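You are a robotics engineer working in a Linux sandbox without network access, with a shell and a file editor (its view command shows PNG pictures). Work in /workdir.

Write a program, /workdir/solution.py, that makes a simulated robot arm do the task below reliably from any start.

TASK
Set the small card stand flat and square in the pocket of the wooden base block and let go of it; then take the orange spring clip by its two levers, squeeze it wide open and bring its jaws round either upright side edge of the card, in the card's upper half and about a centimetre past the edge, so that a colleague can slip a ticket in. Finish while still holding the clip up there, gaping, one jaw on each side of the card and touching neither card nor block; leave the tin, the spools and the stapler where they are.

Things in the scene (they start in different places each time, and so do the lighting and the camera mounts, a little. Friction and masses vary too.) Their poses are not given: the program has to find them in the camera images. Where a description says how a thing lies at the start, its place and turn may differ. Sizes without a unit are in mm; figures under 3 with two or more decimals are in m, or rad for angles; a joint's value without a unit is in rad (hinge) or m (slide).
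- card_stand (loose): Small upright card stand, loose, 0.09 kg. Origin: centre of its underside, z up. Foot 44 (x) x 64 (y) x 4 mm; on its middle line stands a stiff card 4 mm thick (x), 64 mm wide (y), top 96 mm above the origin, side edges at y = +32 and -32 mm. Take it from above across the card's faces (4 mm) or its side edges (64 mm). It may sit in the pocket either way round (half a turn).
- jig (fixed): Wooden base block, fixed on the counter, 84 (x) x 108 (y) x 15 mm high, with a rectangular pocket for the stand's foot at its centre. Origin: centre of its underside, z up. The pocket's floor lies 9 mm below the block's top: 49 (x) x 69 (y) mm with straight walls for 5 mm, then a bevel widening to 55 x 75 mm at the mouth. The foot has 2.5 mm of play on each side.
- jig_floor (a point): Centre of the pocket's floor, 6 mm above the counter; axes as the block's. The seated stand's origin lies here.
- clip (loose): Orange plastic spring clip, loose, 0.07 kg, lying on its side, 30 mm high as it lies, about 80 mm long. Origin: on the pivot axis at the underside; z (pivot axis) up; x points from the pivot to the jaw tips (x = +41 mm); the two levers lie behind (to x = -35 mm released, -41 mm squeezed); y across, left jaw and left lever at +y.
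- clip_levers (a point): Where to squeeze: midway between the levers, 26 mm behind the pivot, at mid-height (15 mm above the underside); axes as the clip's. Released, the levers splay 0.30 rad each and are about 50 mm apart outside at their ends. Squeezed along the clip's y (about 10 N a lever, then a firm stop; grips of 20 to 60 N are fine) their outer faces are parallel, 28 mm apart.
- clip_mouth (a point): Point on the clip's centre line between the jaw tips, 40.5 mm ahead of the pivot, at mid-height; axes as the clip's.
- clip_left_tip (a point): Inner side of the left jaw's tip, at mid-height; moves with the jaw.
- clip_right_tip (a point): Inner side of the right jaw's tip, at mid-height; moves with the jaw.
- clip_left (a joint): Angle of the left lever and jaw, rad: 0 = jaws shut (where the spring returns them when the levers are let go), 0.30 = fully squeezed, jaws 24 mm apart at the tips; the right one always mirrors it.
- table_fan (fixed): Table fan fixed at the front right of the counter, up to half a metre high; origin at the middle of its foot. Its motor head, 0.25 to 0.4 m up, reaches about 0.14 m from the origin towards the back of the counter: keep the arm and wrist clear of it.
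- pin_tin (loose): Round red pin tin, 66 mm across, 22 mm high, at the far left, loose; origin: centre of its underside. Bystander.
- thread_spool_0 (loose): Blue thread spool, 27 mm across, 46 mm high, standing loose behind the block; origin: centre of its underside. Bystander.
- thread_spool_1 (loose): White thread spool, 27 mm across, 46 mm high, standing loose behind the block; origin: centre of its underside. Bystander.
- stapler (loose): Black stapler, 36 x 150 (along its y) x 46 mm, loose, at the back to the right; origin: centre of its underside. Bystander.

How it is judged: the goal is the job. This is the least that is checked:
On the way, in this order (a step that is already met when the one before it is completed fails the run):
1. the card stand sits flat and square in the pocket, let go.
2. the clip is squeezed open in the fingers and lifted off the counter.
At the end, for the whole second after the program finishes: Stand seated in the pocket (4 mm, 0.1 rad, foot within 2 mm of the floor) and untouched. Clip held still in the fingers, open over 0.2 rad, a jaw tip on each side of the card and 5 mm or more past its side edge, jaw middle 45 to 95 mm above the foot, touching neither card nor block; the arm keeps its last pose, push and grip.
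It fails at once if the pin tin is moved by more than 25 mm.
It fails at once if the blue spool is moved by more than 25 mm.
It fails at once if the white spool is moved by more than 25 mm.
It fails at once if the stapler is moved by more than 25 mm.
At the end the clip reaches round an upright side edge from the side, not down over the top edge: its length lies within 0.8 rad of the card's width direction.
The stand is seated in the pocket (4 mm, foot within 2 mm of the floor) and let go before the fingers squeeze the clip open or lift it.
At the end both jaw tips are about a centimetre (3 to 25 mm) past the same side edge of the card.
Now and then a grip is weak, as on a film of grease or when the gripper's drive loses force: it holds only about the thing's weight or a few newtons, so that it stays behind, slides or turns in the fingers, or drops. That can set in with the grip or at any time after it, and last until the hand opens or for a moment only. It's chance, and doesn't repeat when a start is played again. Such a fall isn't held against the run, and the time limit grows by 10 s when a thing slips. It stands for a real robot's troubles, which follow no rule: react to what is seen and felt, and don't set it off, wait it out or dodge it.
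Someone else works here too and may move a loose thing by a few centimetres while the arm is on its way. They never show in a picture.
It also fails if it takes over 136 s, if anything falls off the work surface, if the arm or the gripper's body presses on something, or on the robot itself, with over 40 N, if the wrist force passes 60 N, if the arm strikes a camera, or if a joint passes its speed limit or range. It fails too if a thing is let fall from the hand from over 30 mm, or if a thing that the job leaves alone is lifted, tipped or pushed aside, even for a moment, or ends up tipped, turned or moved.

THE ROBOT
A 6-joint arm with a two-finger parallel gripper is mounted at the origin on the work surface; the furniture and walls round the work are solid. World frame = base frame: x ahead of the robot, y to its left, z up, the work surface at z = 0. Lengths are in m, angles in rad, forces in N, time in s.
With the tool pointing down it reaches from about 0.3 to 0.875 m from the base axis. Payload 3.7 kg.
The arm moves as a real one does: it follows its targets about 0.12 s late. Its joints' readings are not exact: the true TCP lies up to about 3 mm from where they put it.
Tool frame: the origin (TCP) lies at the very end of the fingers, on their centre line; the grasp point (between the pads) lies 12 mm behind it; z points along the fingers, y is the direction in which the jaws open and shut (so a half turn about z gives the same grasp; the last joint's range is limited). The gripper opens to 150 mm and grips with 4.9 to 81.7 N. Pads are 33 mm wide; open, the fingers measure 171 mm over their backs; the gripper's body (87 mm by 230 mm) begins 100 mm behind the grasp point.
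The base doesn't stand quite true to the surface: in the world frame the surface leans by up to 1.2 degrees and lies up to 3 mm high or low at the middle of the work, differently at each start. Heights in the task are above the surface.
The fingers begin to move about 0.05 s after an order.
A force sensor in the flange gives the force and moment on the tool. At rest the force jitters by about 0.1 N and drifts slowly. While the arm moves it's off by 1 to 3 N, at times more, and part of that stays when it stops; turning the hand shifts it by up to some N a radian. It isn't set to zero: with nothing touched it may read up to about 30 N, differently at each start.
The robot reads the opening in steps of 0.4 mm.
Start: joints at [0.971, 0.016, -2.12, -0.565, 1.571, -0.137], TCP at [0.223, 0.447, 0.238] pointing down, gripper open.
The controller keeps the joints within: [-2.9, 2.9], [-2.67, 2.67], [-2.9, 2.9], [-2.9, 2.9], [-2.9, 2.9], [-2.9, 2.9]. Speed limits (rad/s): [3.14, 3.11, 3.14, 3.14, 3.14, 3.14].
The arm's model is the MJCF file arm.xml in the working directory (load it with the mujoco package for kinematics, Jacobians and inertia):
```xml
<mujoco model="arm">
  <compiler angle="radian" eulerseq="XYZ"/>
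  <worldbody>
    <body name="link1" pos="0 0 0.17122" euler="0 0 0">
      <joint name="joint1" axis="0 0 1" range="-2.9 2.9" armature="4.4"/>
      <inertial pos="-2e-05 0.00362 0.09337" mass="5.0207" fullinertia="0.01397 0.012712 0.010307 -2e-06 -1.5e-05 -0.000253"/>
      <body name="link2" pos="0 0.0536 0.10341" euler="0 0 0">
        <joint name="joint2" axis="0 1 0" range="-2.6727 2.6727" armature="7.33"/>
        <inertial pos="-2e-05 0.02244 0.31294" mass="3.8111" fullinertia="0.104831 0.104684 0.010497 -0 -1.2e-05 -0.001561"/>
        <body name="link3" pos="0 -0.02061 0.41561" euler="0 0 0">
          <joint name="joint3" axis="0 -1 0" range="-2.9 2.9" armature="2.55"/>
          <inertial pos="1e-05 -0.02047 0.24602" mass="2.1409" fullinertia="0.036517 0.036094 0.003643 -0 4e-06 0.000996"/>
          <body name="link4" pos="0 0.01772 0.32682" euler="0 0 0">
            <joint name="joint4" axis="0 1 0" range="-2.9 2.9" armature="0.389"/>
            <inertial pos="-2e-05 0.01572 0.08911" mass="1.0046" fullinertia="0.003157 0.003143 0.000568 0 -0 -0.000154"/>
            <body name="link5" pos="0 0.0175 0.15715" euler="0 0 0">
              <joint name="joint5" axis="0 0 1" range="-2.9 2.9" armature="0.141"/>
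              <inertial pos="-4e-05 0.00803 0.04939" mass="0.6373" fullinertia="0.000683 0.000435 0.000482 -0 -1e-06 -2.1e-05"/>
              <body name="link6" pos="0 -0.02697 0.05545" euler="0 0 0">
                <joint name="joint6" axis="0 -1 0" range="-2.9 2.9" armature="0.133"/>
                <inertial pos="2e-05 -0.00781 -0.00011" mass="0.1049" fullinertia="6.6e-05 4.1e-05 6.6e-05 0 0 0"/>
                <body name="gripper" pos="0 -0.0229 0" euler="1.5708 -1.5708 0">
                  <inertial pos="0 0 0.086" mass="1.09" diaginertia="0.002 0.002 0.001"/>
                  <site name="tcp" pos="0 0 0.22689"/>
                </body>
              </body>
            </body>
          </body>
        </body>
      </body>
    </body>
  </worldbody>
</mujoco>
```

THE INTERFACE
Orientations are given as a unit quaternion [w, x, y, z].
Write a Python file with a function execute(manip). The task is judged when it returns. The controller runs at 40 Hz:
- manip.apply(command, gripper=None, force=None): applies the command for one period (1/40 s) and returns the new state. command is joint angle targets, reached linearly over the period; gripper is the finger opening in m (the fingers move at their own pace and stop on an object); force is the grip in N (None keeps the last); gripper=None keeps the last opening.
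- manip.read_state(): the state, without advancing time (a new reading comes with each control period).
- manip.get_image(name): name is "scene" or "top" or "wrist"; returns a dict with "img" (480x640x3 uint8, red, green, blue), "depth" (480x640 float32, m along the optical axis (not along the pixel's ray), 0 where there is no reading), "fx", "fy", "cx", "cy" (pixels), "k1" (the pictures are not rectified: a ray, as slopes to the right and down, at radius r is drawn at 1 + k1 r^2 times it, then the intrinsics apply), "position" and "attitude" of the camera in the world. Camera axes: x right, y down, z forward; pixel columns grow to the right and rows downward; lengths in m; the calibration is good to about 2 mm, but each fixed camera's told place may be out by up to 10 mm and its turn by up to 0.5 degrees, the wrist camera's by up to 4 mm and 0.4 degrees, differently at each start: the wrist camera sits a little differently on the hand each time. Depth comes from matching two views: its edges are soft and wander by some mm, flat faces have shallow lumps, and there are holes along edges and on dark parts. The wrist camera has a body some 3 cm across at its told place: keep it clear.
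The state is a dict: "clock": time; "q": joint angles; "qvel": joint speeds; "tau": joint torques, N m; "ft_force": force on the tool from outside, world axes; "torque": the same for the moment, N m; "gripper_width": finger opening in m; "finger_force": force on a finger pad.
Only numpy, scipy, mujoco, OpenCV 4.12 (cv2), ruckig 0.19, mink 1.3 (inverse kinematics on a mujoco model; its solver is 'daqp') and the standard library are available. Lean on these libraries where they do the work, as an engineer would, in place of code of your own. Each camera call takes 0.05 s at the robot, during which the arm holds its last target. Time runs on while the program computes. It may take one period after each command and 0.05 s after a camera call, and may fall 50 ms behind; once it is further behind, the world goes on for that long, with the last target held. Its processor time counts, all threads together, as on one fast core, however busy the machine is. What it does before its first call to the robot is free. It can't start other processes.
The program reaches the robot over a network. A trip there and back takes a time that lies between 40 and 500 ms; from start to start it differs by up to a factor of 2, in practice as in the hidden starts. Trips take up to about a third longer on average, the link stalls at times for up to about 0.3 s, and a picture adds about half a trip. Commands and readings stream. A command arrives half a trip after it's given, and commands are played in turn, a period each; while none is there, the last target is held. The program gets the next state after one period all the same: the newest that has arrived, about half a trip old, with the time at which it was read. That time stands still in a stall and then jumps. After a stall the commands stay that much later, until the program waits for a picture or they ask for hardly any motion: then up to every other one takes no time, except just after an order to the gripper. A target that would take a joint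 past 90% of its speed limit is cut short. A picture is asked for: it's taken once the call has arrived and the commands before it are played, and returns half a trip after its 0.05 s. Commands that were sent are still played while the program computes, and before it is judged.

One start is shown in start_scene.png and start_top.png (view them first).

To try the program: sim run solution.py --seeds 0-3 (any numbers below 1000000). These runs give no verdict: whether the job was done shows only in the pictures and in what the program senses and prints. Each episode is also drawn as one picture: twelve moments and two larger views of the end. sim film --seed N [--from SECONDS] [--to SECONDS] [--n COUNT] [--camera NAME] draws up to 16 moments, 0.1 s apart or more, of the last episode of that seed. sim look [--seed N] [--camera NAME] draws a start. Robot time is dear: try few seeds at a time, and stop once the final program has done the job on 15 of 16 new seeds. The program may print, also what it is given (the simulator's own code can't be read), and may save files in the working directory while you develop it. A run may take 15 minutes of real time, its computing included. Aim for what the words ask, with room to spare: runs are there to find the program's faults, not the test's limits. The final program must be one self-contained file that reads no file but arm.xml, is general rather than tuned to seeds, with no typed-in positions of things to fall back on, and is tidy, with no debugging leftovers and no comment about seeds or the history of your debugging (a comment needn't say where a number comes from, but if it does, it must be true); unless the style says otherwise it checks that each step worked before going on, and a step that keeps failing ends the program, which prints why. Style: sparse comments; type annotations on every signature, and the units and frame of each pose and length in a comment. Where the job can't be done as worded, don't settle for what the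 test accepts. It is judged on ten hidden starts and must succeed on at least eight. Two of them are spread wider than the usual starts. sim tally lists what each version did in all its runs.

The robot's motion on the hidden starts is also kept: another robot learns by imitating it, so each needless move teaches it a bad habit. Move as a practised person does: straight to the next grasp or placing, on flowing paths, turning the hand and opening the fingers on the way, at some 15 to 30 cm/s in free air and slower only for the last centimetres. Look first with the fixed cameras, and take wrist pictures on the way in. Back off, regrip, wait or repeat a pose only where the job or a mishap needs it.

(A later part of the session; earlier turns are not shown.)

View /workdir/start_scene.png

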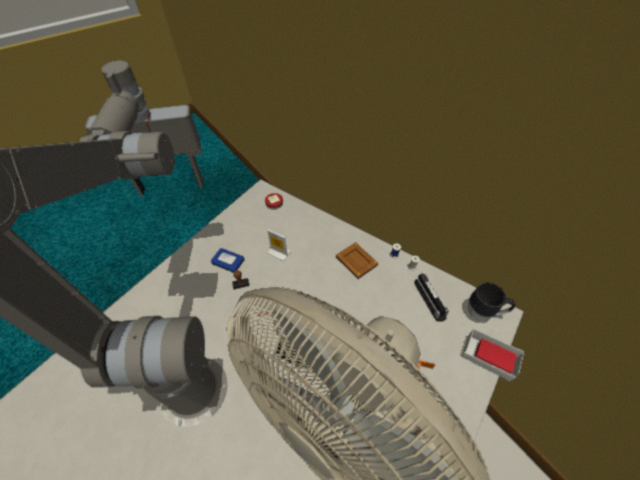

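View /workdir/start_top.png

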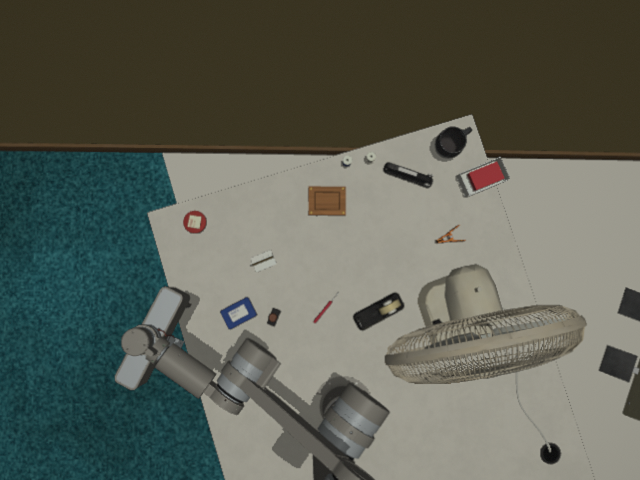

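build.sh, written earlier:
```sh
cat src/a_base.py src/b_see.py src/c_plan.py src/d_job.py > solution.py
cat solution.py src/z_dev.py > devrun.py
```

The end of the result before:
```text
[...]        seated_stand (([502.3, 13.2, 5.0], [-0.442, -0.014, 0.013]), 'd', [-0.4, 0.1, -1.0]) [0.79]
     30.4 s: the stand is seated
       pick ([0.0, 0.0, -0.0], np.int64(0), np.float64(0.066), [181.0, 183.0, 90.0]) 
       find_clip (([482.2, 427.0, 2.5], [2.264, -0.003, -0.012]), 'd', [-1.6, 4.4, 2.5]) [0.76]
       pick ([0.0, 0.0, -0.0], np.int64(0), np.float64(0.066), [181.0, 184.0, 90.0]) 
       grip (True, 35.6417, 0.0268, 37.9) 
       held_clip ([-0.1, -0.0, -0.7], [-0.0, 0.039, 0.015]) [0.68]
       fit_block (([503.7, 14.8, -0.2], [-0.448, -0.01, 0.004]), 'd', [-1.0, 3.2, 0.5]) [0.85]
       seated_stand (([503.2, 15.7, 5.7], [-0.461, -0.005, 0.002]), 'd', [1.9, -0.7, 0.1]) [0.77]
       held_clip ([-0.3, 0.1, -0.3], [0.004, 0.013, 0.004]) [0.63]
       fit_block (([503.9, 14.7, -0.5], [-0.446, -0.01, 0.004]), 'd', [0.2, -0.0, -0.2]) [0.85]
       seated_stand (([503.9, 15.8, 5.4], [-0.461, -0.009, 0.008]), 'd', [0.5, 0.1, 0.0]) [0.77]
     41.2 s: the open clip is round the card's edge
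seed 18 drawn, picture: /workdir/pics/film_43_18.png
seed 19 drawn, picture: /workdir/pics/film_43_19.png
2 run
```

```bash
cd /workdir && cat build.sh && wc -l src/*.py && cat src/a_base.py src/b_see.py
```

```bash
cd /workdir && cat src/c_plan.py
```

```bash
cd /workdir && cat src/d_job.py
```

```text
cat src/a_base.py src/b_see.py src/c_plan.py src/d_job.py > solution.py
cat solution.py src/z_dev.py > devrun.py
  194 src/a_base.py
  501 src/b_see.py
  267 src/c_plan.py
  490 src/d_job.py
   43 src/z_dev.py
   17 src/z_fault.py
 1512 total
"""Seat the card stand in the block's pocket, then hold the spring clip open round the card's edge.

Lengths are in m, angles in rad, forces in N. A pose is a 4x4 matrix; poses and points are in the
world frame unless a comment says otherwise. A stance is the 7-vector in which paths are planned:
TCP position (m, world), tool z axis (world) and the last joint's angle (rad).
"""
from collections.abc import Callable, Sequence
from dataclasses import dataclass
from itertools import product
from typing import Any

import cv2
import mujoco
import numpy as np
from scipy import ndimage
from scipy.spatial import ConvexHull, cKDTree
from scipy.spatial.transform import Rotation

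Array = np.ndarray
State = dict[str, Any]

PERIOD = 1 / 40
UP = np.array([0.0, 0.0, 1.0])


class Failure(Exception):
    """A step that cannot be completed."""


# ---------------------------------------------------------------- geometry

def pose(xyz: Sequence[float] = (0, 0, 0), yaw: float = 0.0, pitch: float = 0.0, roll: float = 0.0) -> Array:
    """A shift (m, parent frame), then turns about z, the new y and the new x."""
    result = np.eye(4)
    result[:3, :3] = Rotation.from_euler("ZYX", [yaw, pitch, roll]).as_matrix()
    result[:3, 3] = xyz
    return result


def inverse(frame: Array) -> Array:
    result = np.eye(4)
    result[:3, :3] = frame[:3, :3].T
    result[:3, 3] = -frame[:3, 3] @ frame[:3, :3]
    return result


def transform(frame: Array, points: Array) -> Array:
    """Points (m) given in `frame`, expressed in its parent frame."""
    return np.asarray(points) @ frame[:3, :3].T + frame[:3, 3]


def shifted(frame: Array, offset: Sequence[float]) -> Array:
    """`frame` moved by `offset` (m, parent frame)."""
    result = frame.copy()
    result[:3, 3] += offset
    return result


def heading(frame: Array) -> float:
    return float(np.arctan2(frame[1, 0], frame[0, 0]))


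def wrap(angle: float, period: float = 2 * np.pi) -> float:
    return (angle + period / 2) % period - period / 2


def unit(vectors: Array) -> Array:
    return vectors / np.linalg.norm(vectors, axis=-1, keepdims=True)


def lattice(*axes: Sequence[float]) -> Array:
    return np.array(list(product(*axes)), float)


# ---------------------------------------------------------------- kinematics

class Arm:
    """Forward kinematics from the model, and closed-form inverse kinematics for whole batches of stances."""

    def __init__(self) -> None:
        self.model = mujoco.MjModel.from_xml_path("arm.xml")
        self.data = mujoco.MjData(self.model)
        link = self.model.body_pos[1:]  # m, each in its parent link's frame
        self.shoulder = link[0, 2] + link[1, 2]
        self.upper, self.fore, self.tube = link[2, 2], link[3, 2], link[4, 2] + link[5, 2]
        self.side = link[1:5, 1].sum()
        self.hand = self.model.site_pos[0, 2] - link[5, 1] - link[6, 1]
        self.limit = self.model.jnt_range[:, 1] - 0.03

    def tcp(self, q: Array) -> Array:
        self.data.qpos[:] = q
        mujoco.mj_kinematics(self.model, self.data)
        result = pose(self.data.site_xpos[0])
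        result[:3, :3] = self.data.site_xmat[0].reshape(3, 3)
        return result

    def skeleton(self, stances: Array) -> dict[str, Array]:
        """Joint angles, joint centres (m, world) and link axes for stances of shape (n, 7)."""
        z = unit(stances[:, 3:6])
        wrist = stances[:, :3] - self.hand * z
        q1 = np.arctan2(wrist[:, 1], wrist[:, 0]) - np.arcsin(
            np.minimum(self.side / np.hypot(wrist[:, 0], wrist[:, 1]), 1))
        out = np.stack([np.cos(q1), np.sin(q1), 0 * q1], -1)
        left = np.stack([-out[:, 1], out[:, 0], 0 * q1], -1)

        def along(angle: Array) -> Array:
            return np.sin(angle)[:, None] * out + np.cos(angle)[:, None] * UP

        tilt = np.arctan2(-z[:, 2], (z * out).sum(-1))
        tube = along(tilt)
        joint4 = wrist - self.tube * tube - self.side * left
        ahead, above = (joint4 * out).sum(-1), joint4[:, 2] - self.shoulder
        span = np.hypot(ahead, above)
        bend = (span**2 - self.upper**2 - self.fore**2) / (2 * self.upper * self.fore)
        q3 = -np.arccos(np.clip(bend, -1, 1))
        q2 = np.arctan2(ahead, above) + np.arctan2(self.fore * np.sin(q3), self.upper + self.fore * np.cos(q3))
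        q = np.stack([q1, q2, q3, tilt - q2 + q3, np.arccos(-(z * left).sum(-1)), stances[:, 6]], -1)
        x = np.cos(q[:, 5:]) * tube + np.sin(q[:, 5:]) * np.cross(z, tube)
        return dict(q=q, left=left, tube=tube,
                    valid=(bend < 0.95) & (bend > -0.88) & (np.abs(q) <= self.limit).all(-1),
                    elbow=self.shoulder * UP + self.upper * along(q2), joint4=joint4,
                    axes=np.stack([x, np.cross(z, x), z], 1))

    def stances(self, tools: Array) -> Array:
        """Stances for a batch of tool poses."""
        result = np.c_[tools[:, :3, 3], tools[:, :3, 2], np.zeros(len(tools))]
        x, y, _ = np.einsum("nij,nj->in", self.skeleton(result)["axes"], tools[:, :3, 0])
        result[:, 6] = np.arctan2(y, x)
        return result

    def stance(self, tool: Array) -> Array:
        return self.stances(tool[None])[0]

    def tools(self, stances: Array) -> Array:
        result = np.tile(np.eye(4), (len(stances), 1, 1))
        result[:, :3, :3] = self.skeleton(stances)["axes"].transpose(0, 2, 1)
        result[:, :3, 3] = stances[:, :3]
        return result

    def spheres(self, stances: Array) -> tuple[Array, Array, Array]:
        """Centres (m, world) and radii (m) of spheres that fill the arm, and which of them are the hand's."""
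        bones = self.skeleton(stances)
        elbow, joint4, left, tube = bones["elbow"], bones["joint4"], bones["left"], bones["tube"]
        fore = unit(joint4 - elbow)
        across, shoulder = np.cross(fore, left), self.shoulder * UP
        wrist = joint4 + self.side * left + self.tube * tube
        parts = [(shoulder + s * (elbow - shoulder) + 0.065 * left, 0.045) for s in (0.3, 0.5, 0.7, 0.85)]
        parts += [(elbow + s * left, 0.060) for s in (0.04, 0.09)]
        parts += [(elbow + s * fore + 0.012 * left + k * across, 0.019)
                  for s in np.linspace(0, self.fore, 12) for k in (-0.023, 0.023)]
        parts += [(joint4 + s * left, 0.044) for s in (-0.022, 0.02, 0.06)]
        parts += [(joint4 - 0.048 * left + 0.026 * (np.cos(t) * fore + np.sin(t) * across), 0.018)
                  for t in np.arange(8) * np.pi / 4]
        parts += [(joint4 + self.side * left + s * tube, 0.036) for s in np.linspace(0.04, self.tube, 6)]
        parts += [(wrist - 0.045 * bones["axes"][:, 2], 0.033)]
        hand = np.vstack([lattice([-0.022, 0.022], np.linspace(-0.094, 0.094, 7), [-0.132, -0.17, -0.206]),
                          [0.066, 0.023, -0.207]])
        centres = np.concatenate([np.stack([centre for centre, _ in parts], 1),
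                                  stances[:, None, :3] + hand @ bones["axes"]], 1)
        radii = np.r_[[radius for _, radius in parts], np.full(len(hand), 0.022)]
        return centres, radii, np.arange(len(radii)) >= len(parts)


# ---------------------------------------------------------------- pictures

class Picture:
    """One colour and depth picture with its camera's pose."""

    def __init__(self, raw: dict[str, Any]) -> None:
        self.rgb, self.depth, self.k1 = raw["img"], raw["depth"], raw["k1"]
        self.focal, self.centre = np.array([raw["fx"], raw["fy"]]), np.array([raw["cx"], raw["cy"]])
        self.camera = pose(raw["position"])
        self.camera[:3, :3] = Rotation.from_quat(np.roll(raw["attitude"], -1)).as_matrix()

    def project(self, points: Array) -> Array:
        """Pixel (column, row) of points (m, world)."""
        local = transform(inverse(self.camera), points)
        slope = local[..., :2] / local[..., 2:]
        return slope * (1 + self.k1 * (slope**2).sum(-1, keepdims=True)) * self.focal + self.centre

    def cloud(self, step: int = 1) -> Array:
        """Point (m, world) of every `step`-th pixel; NaN where there is no depth."""
        rows, columns = np.mgrid[:self.depth.shape[0]:step, :self.depth.shape[1]:step]
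        u, v = (columns - self.centre[0]) / self.focal[0], (rows - self.centre[1]) / self.focal[1]
        drawn = u * u + v * v
        scale = 1 + self.k1 * drawn / (1 + self.k1 * drawn) ** 2
        depth = np.where(self.depth > 0, self.depth, np.nan)[::step, ::step]
        return transform(self.camera, np.stack([u / scale * depth, v / scale * depth, depth], -1))


def sample(image: Array, pixels: Array, outside: float = 0.0) -> Array:
    """Bilinear values of `image` at a 2-D array of pixels (column, row)."""
    return cv2.remap(image, pixels.astype(np.float32), None, cv2.INTER_LINEAR, borderValue=(outside,) * 3)


# ---------------------------------------------------------------- shapes (m, each in its own frame)

FOOT = np.array([0.022, 0.032, 0.004])  # half length, half width, height
CARD = np.array([0.002, 0.032, 0.096])  # half thickness, half width, height
PRINT_HEIGHT = 0.054  # middle of the yellow square on the card
FALLEN_PITCH, FALLEN_HEIGHT = 1.785, 0.0225  # rad, m: the stand lying on its foot's edge and its card's top
BLOCK = np.array([0.042, 0.054, 0.015])  # half length, half width, height
POCKET_FLOOR = 0.006
CLIP_HEIGHT = 0.030
CLIP_BARS = np.array([[[0.0408, 0.0040], [0.0260, 0.0040]],  # centre lines of the left half, jaws shut
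                      [[0.0255, 0.0066], [0.0030, 0.0095]],
                      [[0.0000, 0.0128], [-0.0350, 0.0232]]])
CLIP_BAR = 0.0019  # half thickness
CLIP_OPEN = 0.30  # rad, each half
CLIP_TIP = np.array([0.0387, 0.0, 0.015])  # between the open jaws' tips
LEVERS_X, LEVERS_SQUEEZED, LEVERS_RELEASED = -0.025, 0.028, 0.049
SQUEEZE_SHIFT = 0.005  # the pivot moves forward as the levers' ends are pinched
PAD_DEPTH = 0.012  # grasp point behind the TCP


@dataclass
class Edges:
    """Points (m) along a shape's edges, with each one's direction along and out of the shape."""
    points: Array
    along: Array
    outward: Array


def trace(lines: Sequence[tuple[Array, Array, Array]], spacing: float = 0.003) -> Edges:
    """Edges from lines given as (start, end, outward direction), in m."""
    rows = []
    for start, end, outward in lines:
        start, end = np.asarray(start, float), np.asarray(end, float)
        count = max(2, round(np.linalg.norm(end - start) / spacing))
        rows += [[start + (i + 0.5) / count * (end - start), unit(end - start), outward] for i in range(count)]
    return Edges(*np.array(rows).transpose(1, 0, 2))


def silhouette(walls: Sequence[tuple[Array, Array, Array]], height: float, eye: Array) -> list[tuple[Array, Array, Array]]:
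    """Outline of upright walls (start, end, outward; at z = 0) as seen from `eye` (m, same frame)."""
    lines = []
    for start, end, outward in walls:
        lift = 0.0 if (eye - start) @ outward > 0 else height
        lines.append((start + lift * UP, end + lift * UP, outward))
    return lines


def box_walls(size: Array) -> list[tuple[Array, Array, Array]]:
    corners = np.array([[1, -1, 0], [1, 1, 0], [-1, 1, 0], [-1, -1, 0]]) * size
    return [(a, b, unit(a + b)) for a, b in zip(corners, np.roll(corners, -1, 0))]


def clip_walls(angle: float) -> list[tuple[Array, Array, Array]]:
    walls = []
    for side in (1, -1):
        turn = pose(yaw=side * angle)
        for index, bar in enumerate(CLIP_BARS):
            front, back = transform(turn, np.c_[bar * [1, side], [0, 0]])
            along = unit(front - back)
            across = np.cross(UP, along) * CLIP_BAR
            walls += [(front + n, back + n, unit(n)) for n in (across, -across)]
            if index != 1:
                end, outward = (front, along) if index == 0 else (back, -along)
                walls += [(end - 0.7 * across, end + 0.7 * across, outward)] * 3  # ends weigh more
    return walls


def stand_lines(eye: Array) -> list[tuple[Array, Array, Array]]:
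    """The stand's edges that face `eye` (m, stand frame)."""
    lines = [(a + size[2] * UP, b + size[2] * UP, n) for size in (FOOT, CARD) for a, b, n in box_walls(size)]
    for x, y in product((-1, 1), repeat=2):
        corner = CARD * [x, y, 0]
        if x * eye[0] > CARD[0] or y * eye[1] > CARD[1]:
            lines.append((corner + FOOT[2] * UP, corner + CARD[2] * UP, np.array([x, y, 0.0])))
    return lines


def stand_faces() -> tuple[Array, Array]:
    """Points (m, stand frame) spread over the stand's broad faces, and their normals."""
    across = np.linspace(-0.029, 0.029, 11)
    foot = lattice([-0.019, -0.0155, -0.012, 0.012, 0.0155, 0.019], across, [0, FOOT[2]])
    card = lattice([-CARD[0], CARD[0]], across, np.linspace(0.02, 0.09, 8))
    top = lattice([0], np.linspace(-0.030, 0.030, 21), [CARD[2]])
    normals = [np.sign(foot[:, 2:] - 0.002) * UP, np.sign(card) * [1, 0, 0], np.ones((len(top), 1)) * UP]
    return np.vstack([foot, card, top]), np.vstack(normals)


def behind_card(points: Array, eye: Array) -> Array:
    """Which points the card hides from `eye` (both m, stand frame)."""
    share = (np.sign(eye[0]) * 0.5 * CARD[0] - points[:, 0]) / (eye[0] - points[:, 0] + 1e-9)
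    hit = points + share[:, None] * (eye - points)
    return (share > 0.004) & (share < 1) & (np.abs(hit[:, 1]) < CARD[1] + 0.001) & (hit[:, 2] < CARD[2] - 0.001)


def hand_boxes(opening: float) -> list[tuple[Array, Array]]:
    """Lower and upper corners (m, tool frame) of the two fingers, the gripper's body and the wrist camera."""
    inner, outer = opening / 2, opening / 2 + 0.011
    boxes = [([-0.0165, inner, -0.112], [0.0165, outer, 0]), ([-0.0165, -outer, -0.112], [0.0165, -inner, 0]),
             ([-0.0435, -0.115, -0.227], [0.0435, 0.115, -0.110]), ([0.048, 0.005, -0.225], [0.084, 0.041, -0.189])]
    return [(np.array(low), np.array(high)) for low, high in boxes]


def hand_hull(opening: float) -> Array:
    """Points (m, tool frame) on the fingers and under the gripper's body."""
    back = opening / 2 + 0.011
    return np.vstack([lattice([-0.0165, 0.0165], [-back, 0, back], [0, -0.03, -0.06, -0.09]),
                      lattice([-0.0435, 0, 0.0435], np.linspace(-0.115, 0.115, 9), [-0.112])])


STAND_HULL = np.vstack([lattice([-1, 1], [-1, 1], [0, 1]) * size for size in (FOOT, CARD)])
CLIP_HULL = np.array([[x, side * y, z] for x, y in ((-0.038, 0.025), (-0.012, 0.018), (0.015, 0.015), (0.041, 0.012))
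                      for side in (-1, 1) for z in (0, CLIP_HEIGHT)])


# ---------------------------------------------------------------- model fitting

Score = Callable[[Array, Array, float], Array]


def fit(start: Array, pivot: Array, spread: Sequence[float], score: Score) -> tuple[Array, float]:
    """Best pose near `start` by cross-entropy search, and its score.
< truncated lines 326-461 >
...15, 0.015), (31, 31)) > 0.016) & (np.abs(height) < 0.12)
        points = np.dstack([self.grid[..., :2], height + 0.01])
        return points[::2, ::2][raised[::2, ::2]]


# ---------------------------------------------------------------- the wrist camera

STAND_FIT, CLIP_FIT = 0.45, 0.45  # least scores of a believable fit
STAND_SURE = 0.56  # the same for a stand that could be anywhere


class Closeup(Picture):
    """A wrist picture, with the hand masked out and the counter's plane fitted."""

    def __init__(self, raw: dict[str, Any], told_mount: Array, true_mount: Array, opening: float) -> None:
        super().__init__(raw)  # both mounts are the camera's pose in the tool frame
        self.tool, self.opening = self.camera @ inverse(told_mount), opening
        self.camera = self.tool @ true_mount
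        hand = np.zeros(self.depth.shape, np.uint8)
        (left, right, body, _) = hand_boxes(opening)
        for low, high in (left, right):
            corners = self.project(transform(self.tool, lattice(*zip(low, high))))
            cv2.fillConvexPoly(hand, cv2.convexHull(corners.astype(np.int32)), 1)
        hand[int(self.project(transform(self.tool, [0.020, 0, body[1][2]]))[1]):] = 1
        self.free = (cv2.dilate(hand, np.ones((7, 7), np.uint8)) == 0).astype(np.float32)
        self.points = self.cloud(2)
        self.points[cv2.erode(self.free, np.ones((7, 7), np.uint8))[::2, ::2] == 0] = np.nan
        self.plane = self._fit_counter()
        self.height = self.points[..., 2] - level(self.plane, self.points)
        counter = np.median(self.rgb[::2, ::2][np.abs(self.height) < 0.002], 0)
        self.colour = (self.rgb / counter).astype(np.float32)
        self.chroma = (self.colour[..., 0] - self.colour[..., 2]) / (self.colour.sum(-1) + 0.15)
        self.shade = np.log(self.colour[..., 1] + 0.05)

    def _fit_counter(self) -> Array:
        points = self.points[::2, ::2][np.abs(self.points[::2, ::2, 2]) < 0.025]
        if len(points) < 500:
            raise Failure("the wrist camera does not see the counter")
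        design = np.c_[points[:, :2], np.ones(len(points))]
        plane = np.array([0, 0, np.percentile(points[:, 2], 40)])
        for band in (0.005, 0.003, 0.002, 0.0015):
            near = np.abs(design @ plane - points[:, 2]) < band
            plane = np.linalg.lstsq(design[near], points[near, 2], rcond=None)[0]
        return plane

    def eye_in(self, frame: Array) -> Array:
        return transform(inverse(frame), self.camera[:3, 3])

    def sees(self, points: Array) -> Array:
        return sample(self.free, self.project(points)[None])[0] > 0.5

    def edge_steps(self, image: Array, edges: Edges, poses: Array, current: Array, slack: float) -> Array:
        """By how much `image` is higher inside the edges than outside, per pose and edge point."""
        at, ahead, out = (self.project(transform(current, edges.points + 0.0005 * step))
                          for step in (0, edges.along, edges.outward))
        normal = unit(ahead - at + 1e-9)[:, ::-1] * [1, -1]
        normal *= np.where(((out - at) * normal).sum(-1, keepdims=True) < 0, -1, 1) * (1.2 + 2.5 * slack)
        image = cv2.GaussianBlur(image, (0, 0), 0.8 + 1.5 * slack)
        pixels = self.project(placed(poses, edges.points))
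        return sample(image, pixels - normal) - sample(image, pixels + normal)

    def outline_score(self, walls: Sequence[tuple[Array, Array, Array]], height: float,
                      hidden: Callable[[Array], Array] | None = None) -> Score:
        """Rates how well upright walls outline something more orange than its background."""
        def score(poses: Array, current: Array, slack: float) -> Array:
            edges = trace(silhouette(walls, height, self.eye_in(current)))
            points = transform(current, edges.points)
            seen = self.sees(points) & ~(hidden(points) if hidden else np.zeros(len(points), bool))
            steps = self.edge_steps(self.chroma, edges, poses, current, slack)
            return np.tanh(steps / 0.15) @ seen / max(seen.sum(), 0.3 * len(seen))
        return score

    def stand_score(self, poses: Array, current: Array, slack: float) -> Array:
        """Rates agreement with the depth and with edges in the colour picture."""
        eye = self.eye_in(current)
        points, normals = stand_faces()
        facing = (unit(eye - points) * normals).sum(-1)
        weight = np.sqrt(np.maximum(facing, 0)) * ~behind_card(points, eye) * self.sees(transform(current, points))
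        world = placed(poses, points[weight > 0])
        pixels = self.project(world)
        depth = cv2.remap(self.depth, pixels.astype(np.float32), None, cv2.INTER_NEAREST)
        gap = (depth - (world - self.camera[:3, 3]) @ self.camera[:3, 2]) * np.minimum(facing[weight > 0], 0.8)
        gap[:, points[weight > 0, 2] == CARD[2]] *= 0.3  # the thin top is blurred into its background
        agreement = np.where(depth > 0, 1 / (1 + (gap / (0.0015 + 0.005 * slack)) ** 2), 0.4)
        edges = trace(stand_lines(eye))
        seen = self.sees(transform(current, edges.points)) & ~behind_card(edges.points, eye)
        sharp = np.tanh(np.abs(self.edge_steps(self.shade, edges, poses, current, slack)) / 0.15)
        return (0.6 * agreement @ weight[weight > 0] / max(weight.sum(), 15)
                + 0.4 * (1 - 0.5 * slack) * sharp @ seen / max(seen.sum(), 30))

    def fingertip_score(self) -> Score:
        """Rates poses, in the assumed tool frame, by how well they outline the open fingers' dark grey tips."""
        lines = []
        for side in (1, -1):
            pad, end = side * self.opening / 2, -0.0025
            lines += [([0.012, pad, end], [-0.012, pad, end], [0, -side, 0])]
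            lines += [([0.0147, pad + side * 0.004, end], [0.0147, pad + side * 0.0095, end], [1, 0, 0])] * 2
        edges, unlike_finger = trace(lines, 0.001), self.shade + 2.5 * np.abs(self.chroma)

        def score(poses: Array, current: Array, slack: float) -> Array:
            steps = self.edge_steps(unlike_finger, edges, self.tool @ poses, self.tool @ current, 2 * slack)
            return np.tanh(np.maximum(-steps, 0) / 0.8).mean(-1)
        return score

    def clutter(self, thing: Array) -> Array:
        """Points (m, world) on top of everything but the thing with the given corner points (m, world)."""
        own = np.zeros(self.height.shape, np.uint8)
        cv2.fillConvexPoly(own, cv2.convexHull((self.project(thing) / 2).astype(np.int32)), 1)
        height = np.nan_to_num(self.height).astype(np.float32)
        flat = cv2.morphologyEx(height, cv2.MORPH_GRADIENT, np.ones((3, 3), np.uint8)) < 0.012
        keep = flat & (height > 0.008) & (height < 0.13) & (cv2.dilate(own, np.ones((7, 7), np.uint8)) == 0)
        return self.points[keep][::2]

    def _match(self, guess: Array, height: float, image: Array, template: Callable[[Array, Array], Array],
               turns: Array) -> Array:
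        """Best match within 0.13 m of `guess`, in the picture as laid flat at `height` (m) above the counter."""
        reach = np.arange(-0.13, 0.13, 0.002)
        x, y = np.meshgrid(guess[0, 3] + reach, guess[1, 3] + reach, indexing="ij")
        grid = np.stack([x, y, x], -1)
        grid[..., 2] = level(self.plane, grid) + height
        flat = sample(np.where(self.free > 0, image, 0.3).astype(np.float32), self.project(grid), 0.3)
        cell, turn, _ = best_match(flat, 0.002, template, turns)
        return lying(self.plane, grid[cell], turn)

    def find_block(self, guess: Array) -> Array | None:
        return self.fit_block(self._match(guess, BLOCK[2], np.clip(10 * orangeness(self.colour), 0, 1), block_template,
                                          heading(guess) + np.linspace(-0.2, 0.2, 7)))

    def fit_block(self, guess: Array) -> Array | None:
        """The block, if it is within a few mm of `guess`."""
        def hidden(points: Array) -> Array:
            return sample(self.height.astype(np.float32), self.project(points)[None] / 2)[0] > 0.03

        start = lying(self.plane, guess[:3, 3], heading(guess))
        block, quality = fit(start, start, [0.003, 0.003, 0, 0, 0, 0.04],
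                             self.outline_score(box_walls(BLOCK), BLOCK[2], hidden))
        return block if quality > 0.35 else None

    def cover_clip(self, clip: Array, angle: float) -> None:
        """Mask out the clip at pose `clip`, open by `angle`, so that it does not disturb fits to what lies behind."""
        hub = (np.array([0, -0.012, 0]), np.array([0, 0.012, 0]), UP)
        for start, end, _ in [*clip_walls(angle), hub]:
            wall = np.array([start, end, start + CLIP_HEIGHT * UP, end + CLIP_HEIGHT * UP])
            outline = cv2.convexHull(self.project(transform(clip, wall)).astype(np.int32))
            cv2.fillConvexPoly(self.free, outline, 0)
            cv2.polylines(self.free, [outline], True, 0, 9)

    def find_clip(self, guess: Array) -> Array | None:
        """The released clip."""
        image = np.clip(5 * orangeness(self.colour), 0, 1)
        start = self._match(guess, 0.6 * CLIP_HEIGHT, image, clip_template, FULL_TURN)
        score = self.outline_score(clip_walls(0), CLIP_HEIGHT)
        clip, quality = fit(start, start, [0.004, 0.003, 0, 0, 0, 0.09], score)
        if quality < 0.6:  # after a fall it may lie on the block or hang on the card
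            ray = self.camera[:3, 3] - start[:3, 3]
            for lift in np.arange(0.005, 0.06, 0.012):
                raised = shifted(start, lift * ray / ray[2])
                raised, better = fit_again(raised, 0, raised, [0.004, 0.004, 0.005, 0.1, 0.15, 0.08], score)
                if better > quality + 0.04:
                    clip, quality = raised, better
        return clip if quality > CLIP_FIT else None

    def held_clip(self, held: Array, angle: float) -> Array | None:
        """Pose in the tool frame of the clip, open by `angle` and expected at `held`."""
        pads, score = self.tool @ pose(-PAD_DEPTH * UP), self.outline_score(clip_walls(angle), CLIP_HEIGHT)
        clip, quality = fit(self.tool @ held, pads, [0.003, 0.001, 0.003, 0.02, 0.06, 0.02], score)
        if quality < 0.6:
            clip, quality = fit_again(clip, quality, pads, [0.005, 0.002, 0.005, 0.12, 0.2, 0.1], score)
        return inverse(self.tool) @ clip if quality > CLIP_FIT else None

    def held_stand(self, held: Array) -> Array | None:
        """Pose in the tool frame of the gripped stand, expected at `held`."""
        pads = self.tool @ pose(-PAD_DEPTH * UP)
        stand, quality = fit(self.tool @ held, pads, [0.002, 0.001, 0.002, 0.007, 0.015, 0.012], self.stand_score)
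        if quality < 0.6:
            stand, quality = fit_again(stand, quality, pads, [0.005, 0.001, 0.008, 0.007, 0.12, 0.012], self.stand_score)
        return inverse(self.tool) @ stand if quality > STAND_FIT else None

    def seated_stand(self, stand: Array, least: float) -> Array | None:
        """The pose near `stand` of a stand that is flat on the pocket's floor, if it scores at least `least`."""
        start = shifted(lying(self.plane, stand[:3, 3], heading(stand)), POCKET_FLOOR * UP)
        stand, quality = fit(start, start, [0.001, 0.001, 0.0004, 0.004, 0.004, 0.012], self.stand_score)
        return stand if quality > least else None

    def find_stand(self, guess: Array) -> Array | None:
        found = self._upright_stands(guess)
        if all(quality < STAND_SURE for _, quality in found):
            found += self._fallen_stands()
        stand, quality = max(found, key=lambda result: result[1], default=(None, 0))
        return stand if quality > STAND_SURE else None

    def _upright_stands(self, guess: Array) -> list[tuple[Array, float]]:
        """Fits to every pale, thin ridge as high as the card's top."""
        high = (self.height > 0.075) & (self.height < 0.125) & (self.colour[::2, ::2, 1] > 0.35)
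        count, labels = cv2.connectedComponents(cv2.dilate(high.astype(np.uint8), np.ones((3, 3), np.uint8)))
        found = []
        for label in range(1, count):
            top = self.points[(labels == label) & high]
            if len(top) < 40:
                continue
            centre = top.mean(0)
            _, sizes, axes = np.linalg.svd(top[:, :2] - centre[:2], full_matrices=False)
            length, thickness = sizes / np.sqrt(len(top))
            if not (0.009 < length < 0.026 and thickness < 0.006) or np.linalg.norm((centre - guess[:3, 3])[:2]) > 0.16:
                continue
            turn = heading(guess) + wrap(np.arctan2(axes[1, 1], axes[1, 0]) - heading(guess), np.pi)
            start = lying(self.plane, centre, turn)
            rise = np.percentile(top[:, 2], 90) - start[2, 3] - CARD[2]
            raised = rise > 0.003
            start = shifted(start, raised * rise * UP)
            stand, quality = fit(start, start, [0.002, 0.005, 0.002 * raised, 0, 0, 0.04], self.stand_score)
            if quality < 0.68:  # it may be tilted on the pocket's rim
                stand, quality = fit_again(stand, quality, stand @ pose(0.085 * UP),
                                           [0.002, 0.005, 0.004, 0.09, 0.09, 0.04], self.stand_score)
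            found.append((stand, quality))
        return found

    def _fallen_stands(self) -> list[tuple[Array, float]]:
        """Fits to the yellow square printed on the card, one for each way the square may be turned."""
        red, green, blue = np.moveaxis(self.colour[::2, ::2], -1, 0)
        yellow = (green > 1.9 * blue) & (green > 0.74 * red) & (self.height > 0.004) & (self.height < 0.06)
        labels, count = ndimage.label(ndimage.binary_opening(yellow))
        square = self.points[labels == 1 + np.bincount(labels.ravel(), minlength=2)[1:].argmax()]
        if len(square) < 150:
            return []
        axes = np.linalg.svd(square - square.mean(0), full_matrices=False)[2]
        normal = axes[2] * np.sign(axes[2, 2])
        face = pose(square.mean(0))
        face[:3, :3] = np.c_[normal, axes[0], np.cross(normal, axes[0])]
        middle, _, degrees = cv2.minAreaRect(np.float32(1000 * transform(inverse(face), square)[:, 1:]))
        face = face @ pose([-CARD[0], *np.array(middle) / 1000], roll=np.radians(degrees))
        starts = [face @ pose(roll=quarter * np.pi / 2) @ pose(-PRINT_HEIGHT * UP) for quarter in range(4)]
        return [fit(start, face, [0.001, 0.003, 0.004, 0.04, 0.03, 0.03], self.stand_score) for start in starts]


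def level(plane: Array, points: Array) -> Array:
    """World z (m) of the counter under `points`; `plane` holds its slopes along x and y and its z at the origin."""
    return points[..., :2] @ plane[:2] + plane[2]


def lying(plane: Array, point: Array, turn: float) -> Array:
    """Pose of a thing that lies on the counter under `point` (m, world)."""
    return pose([*point[:2], level(plane, point)], 0, -plane[0], plane[1]) @ pose(yaw=turn)
```

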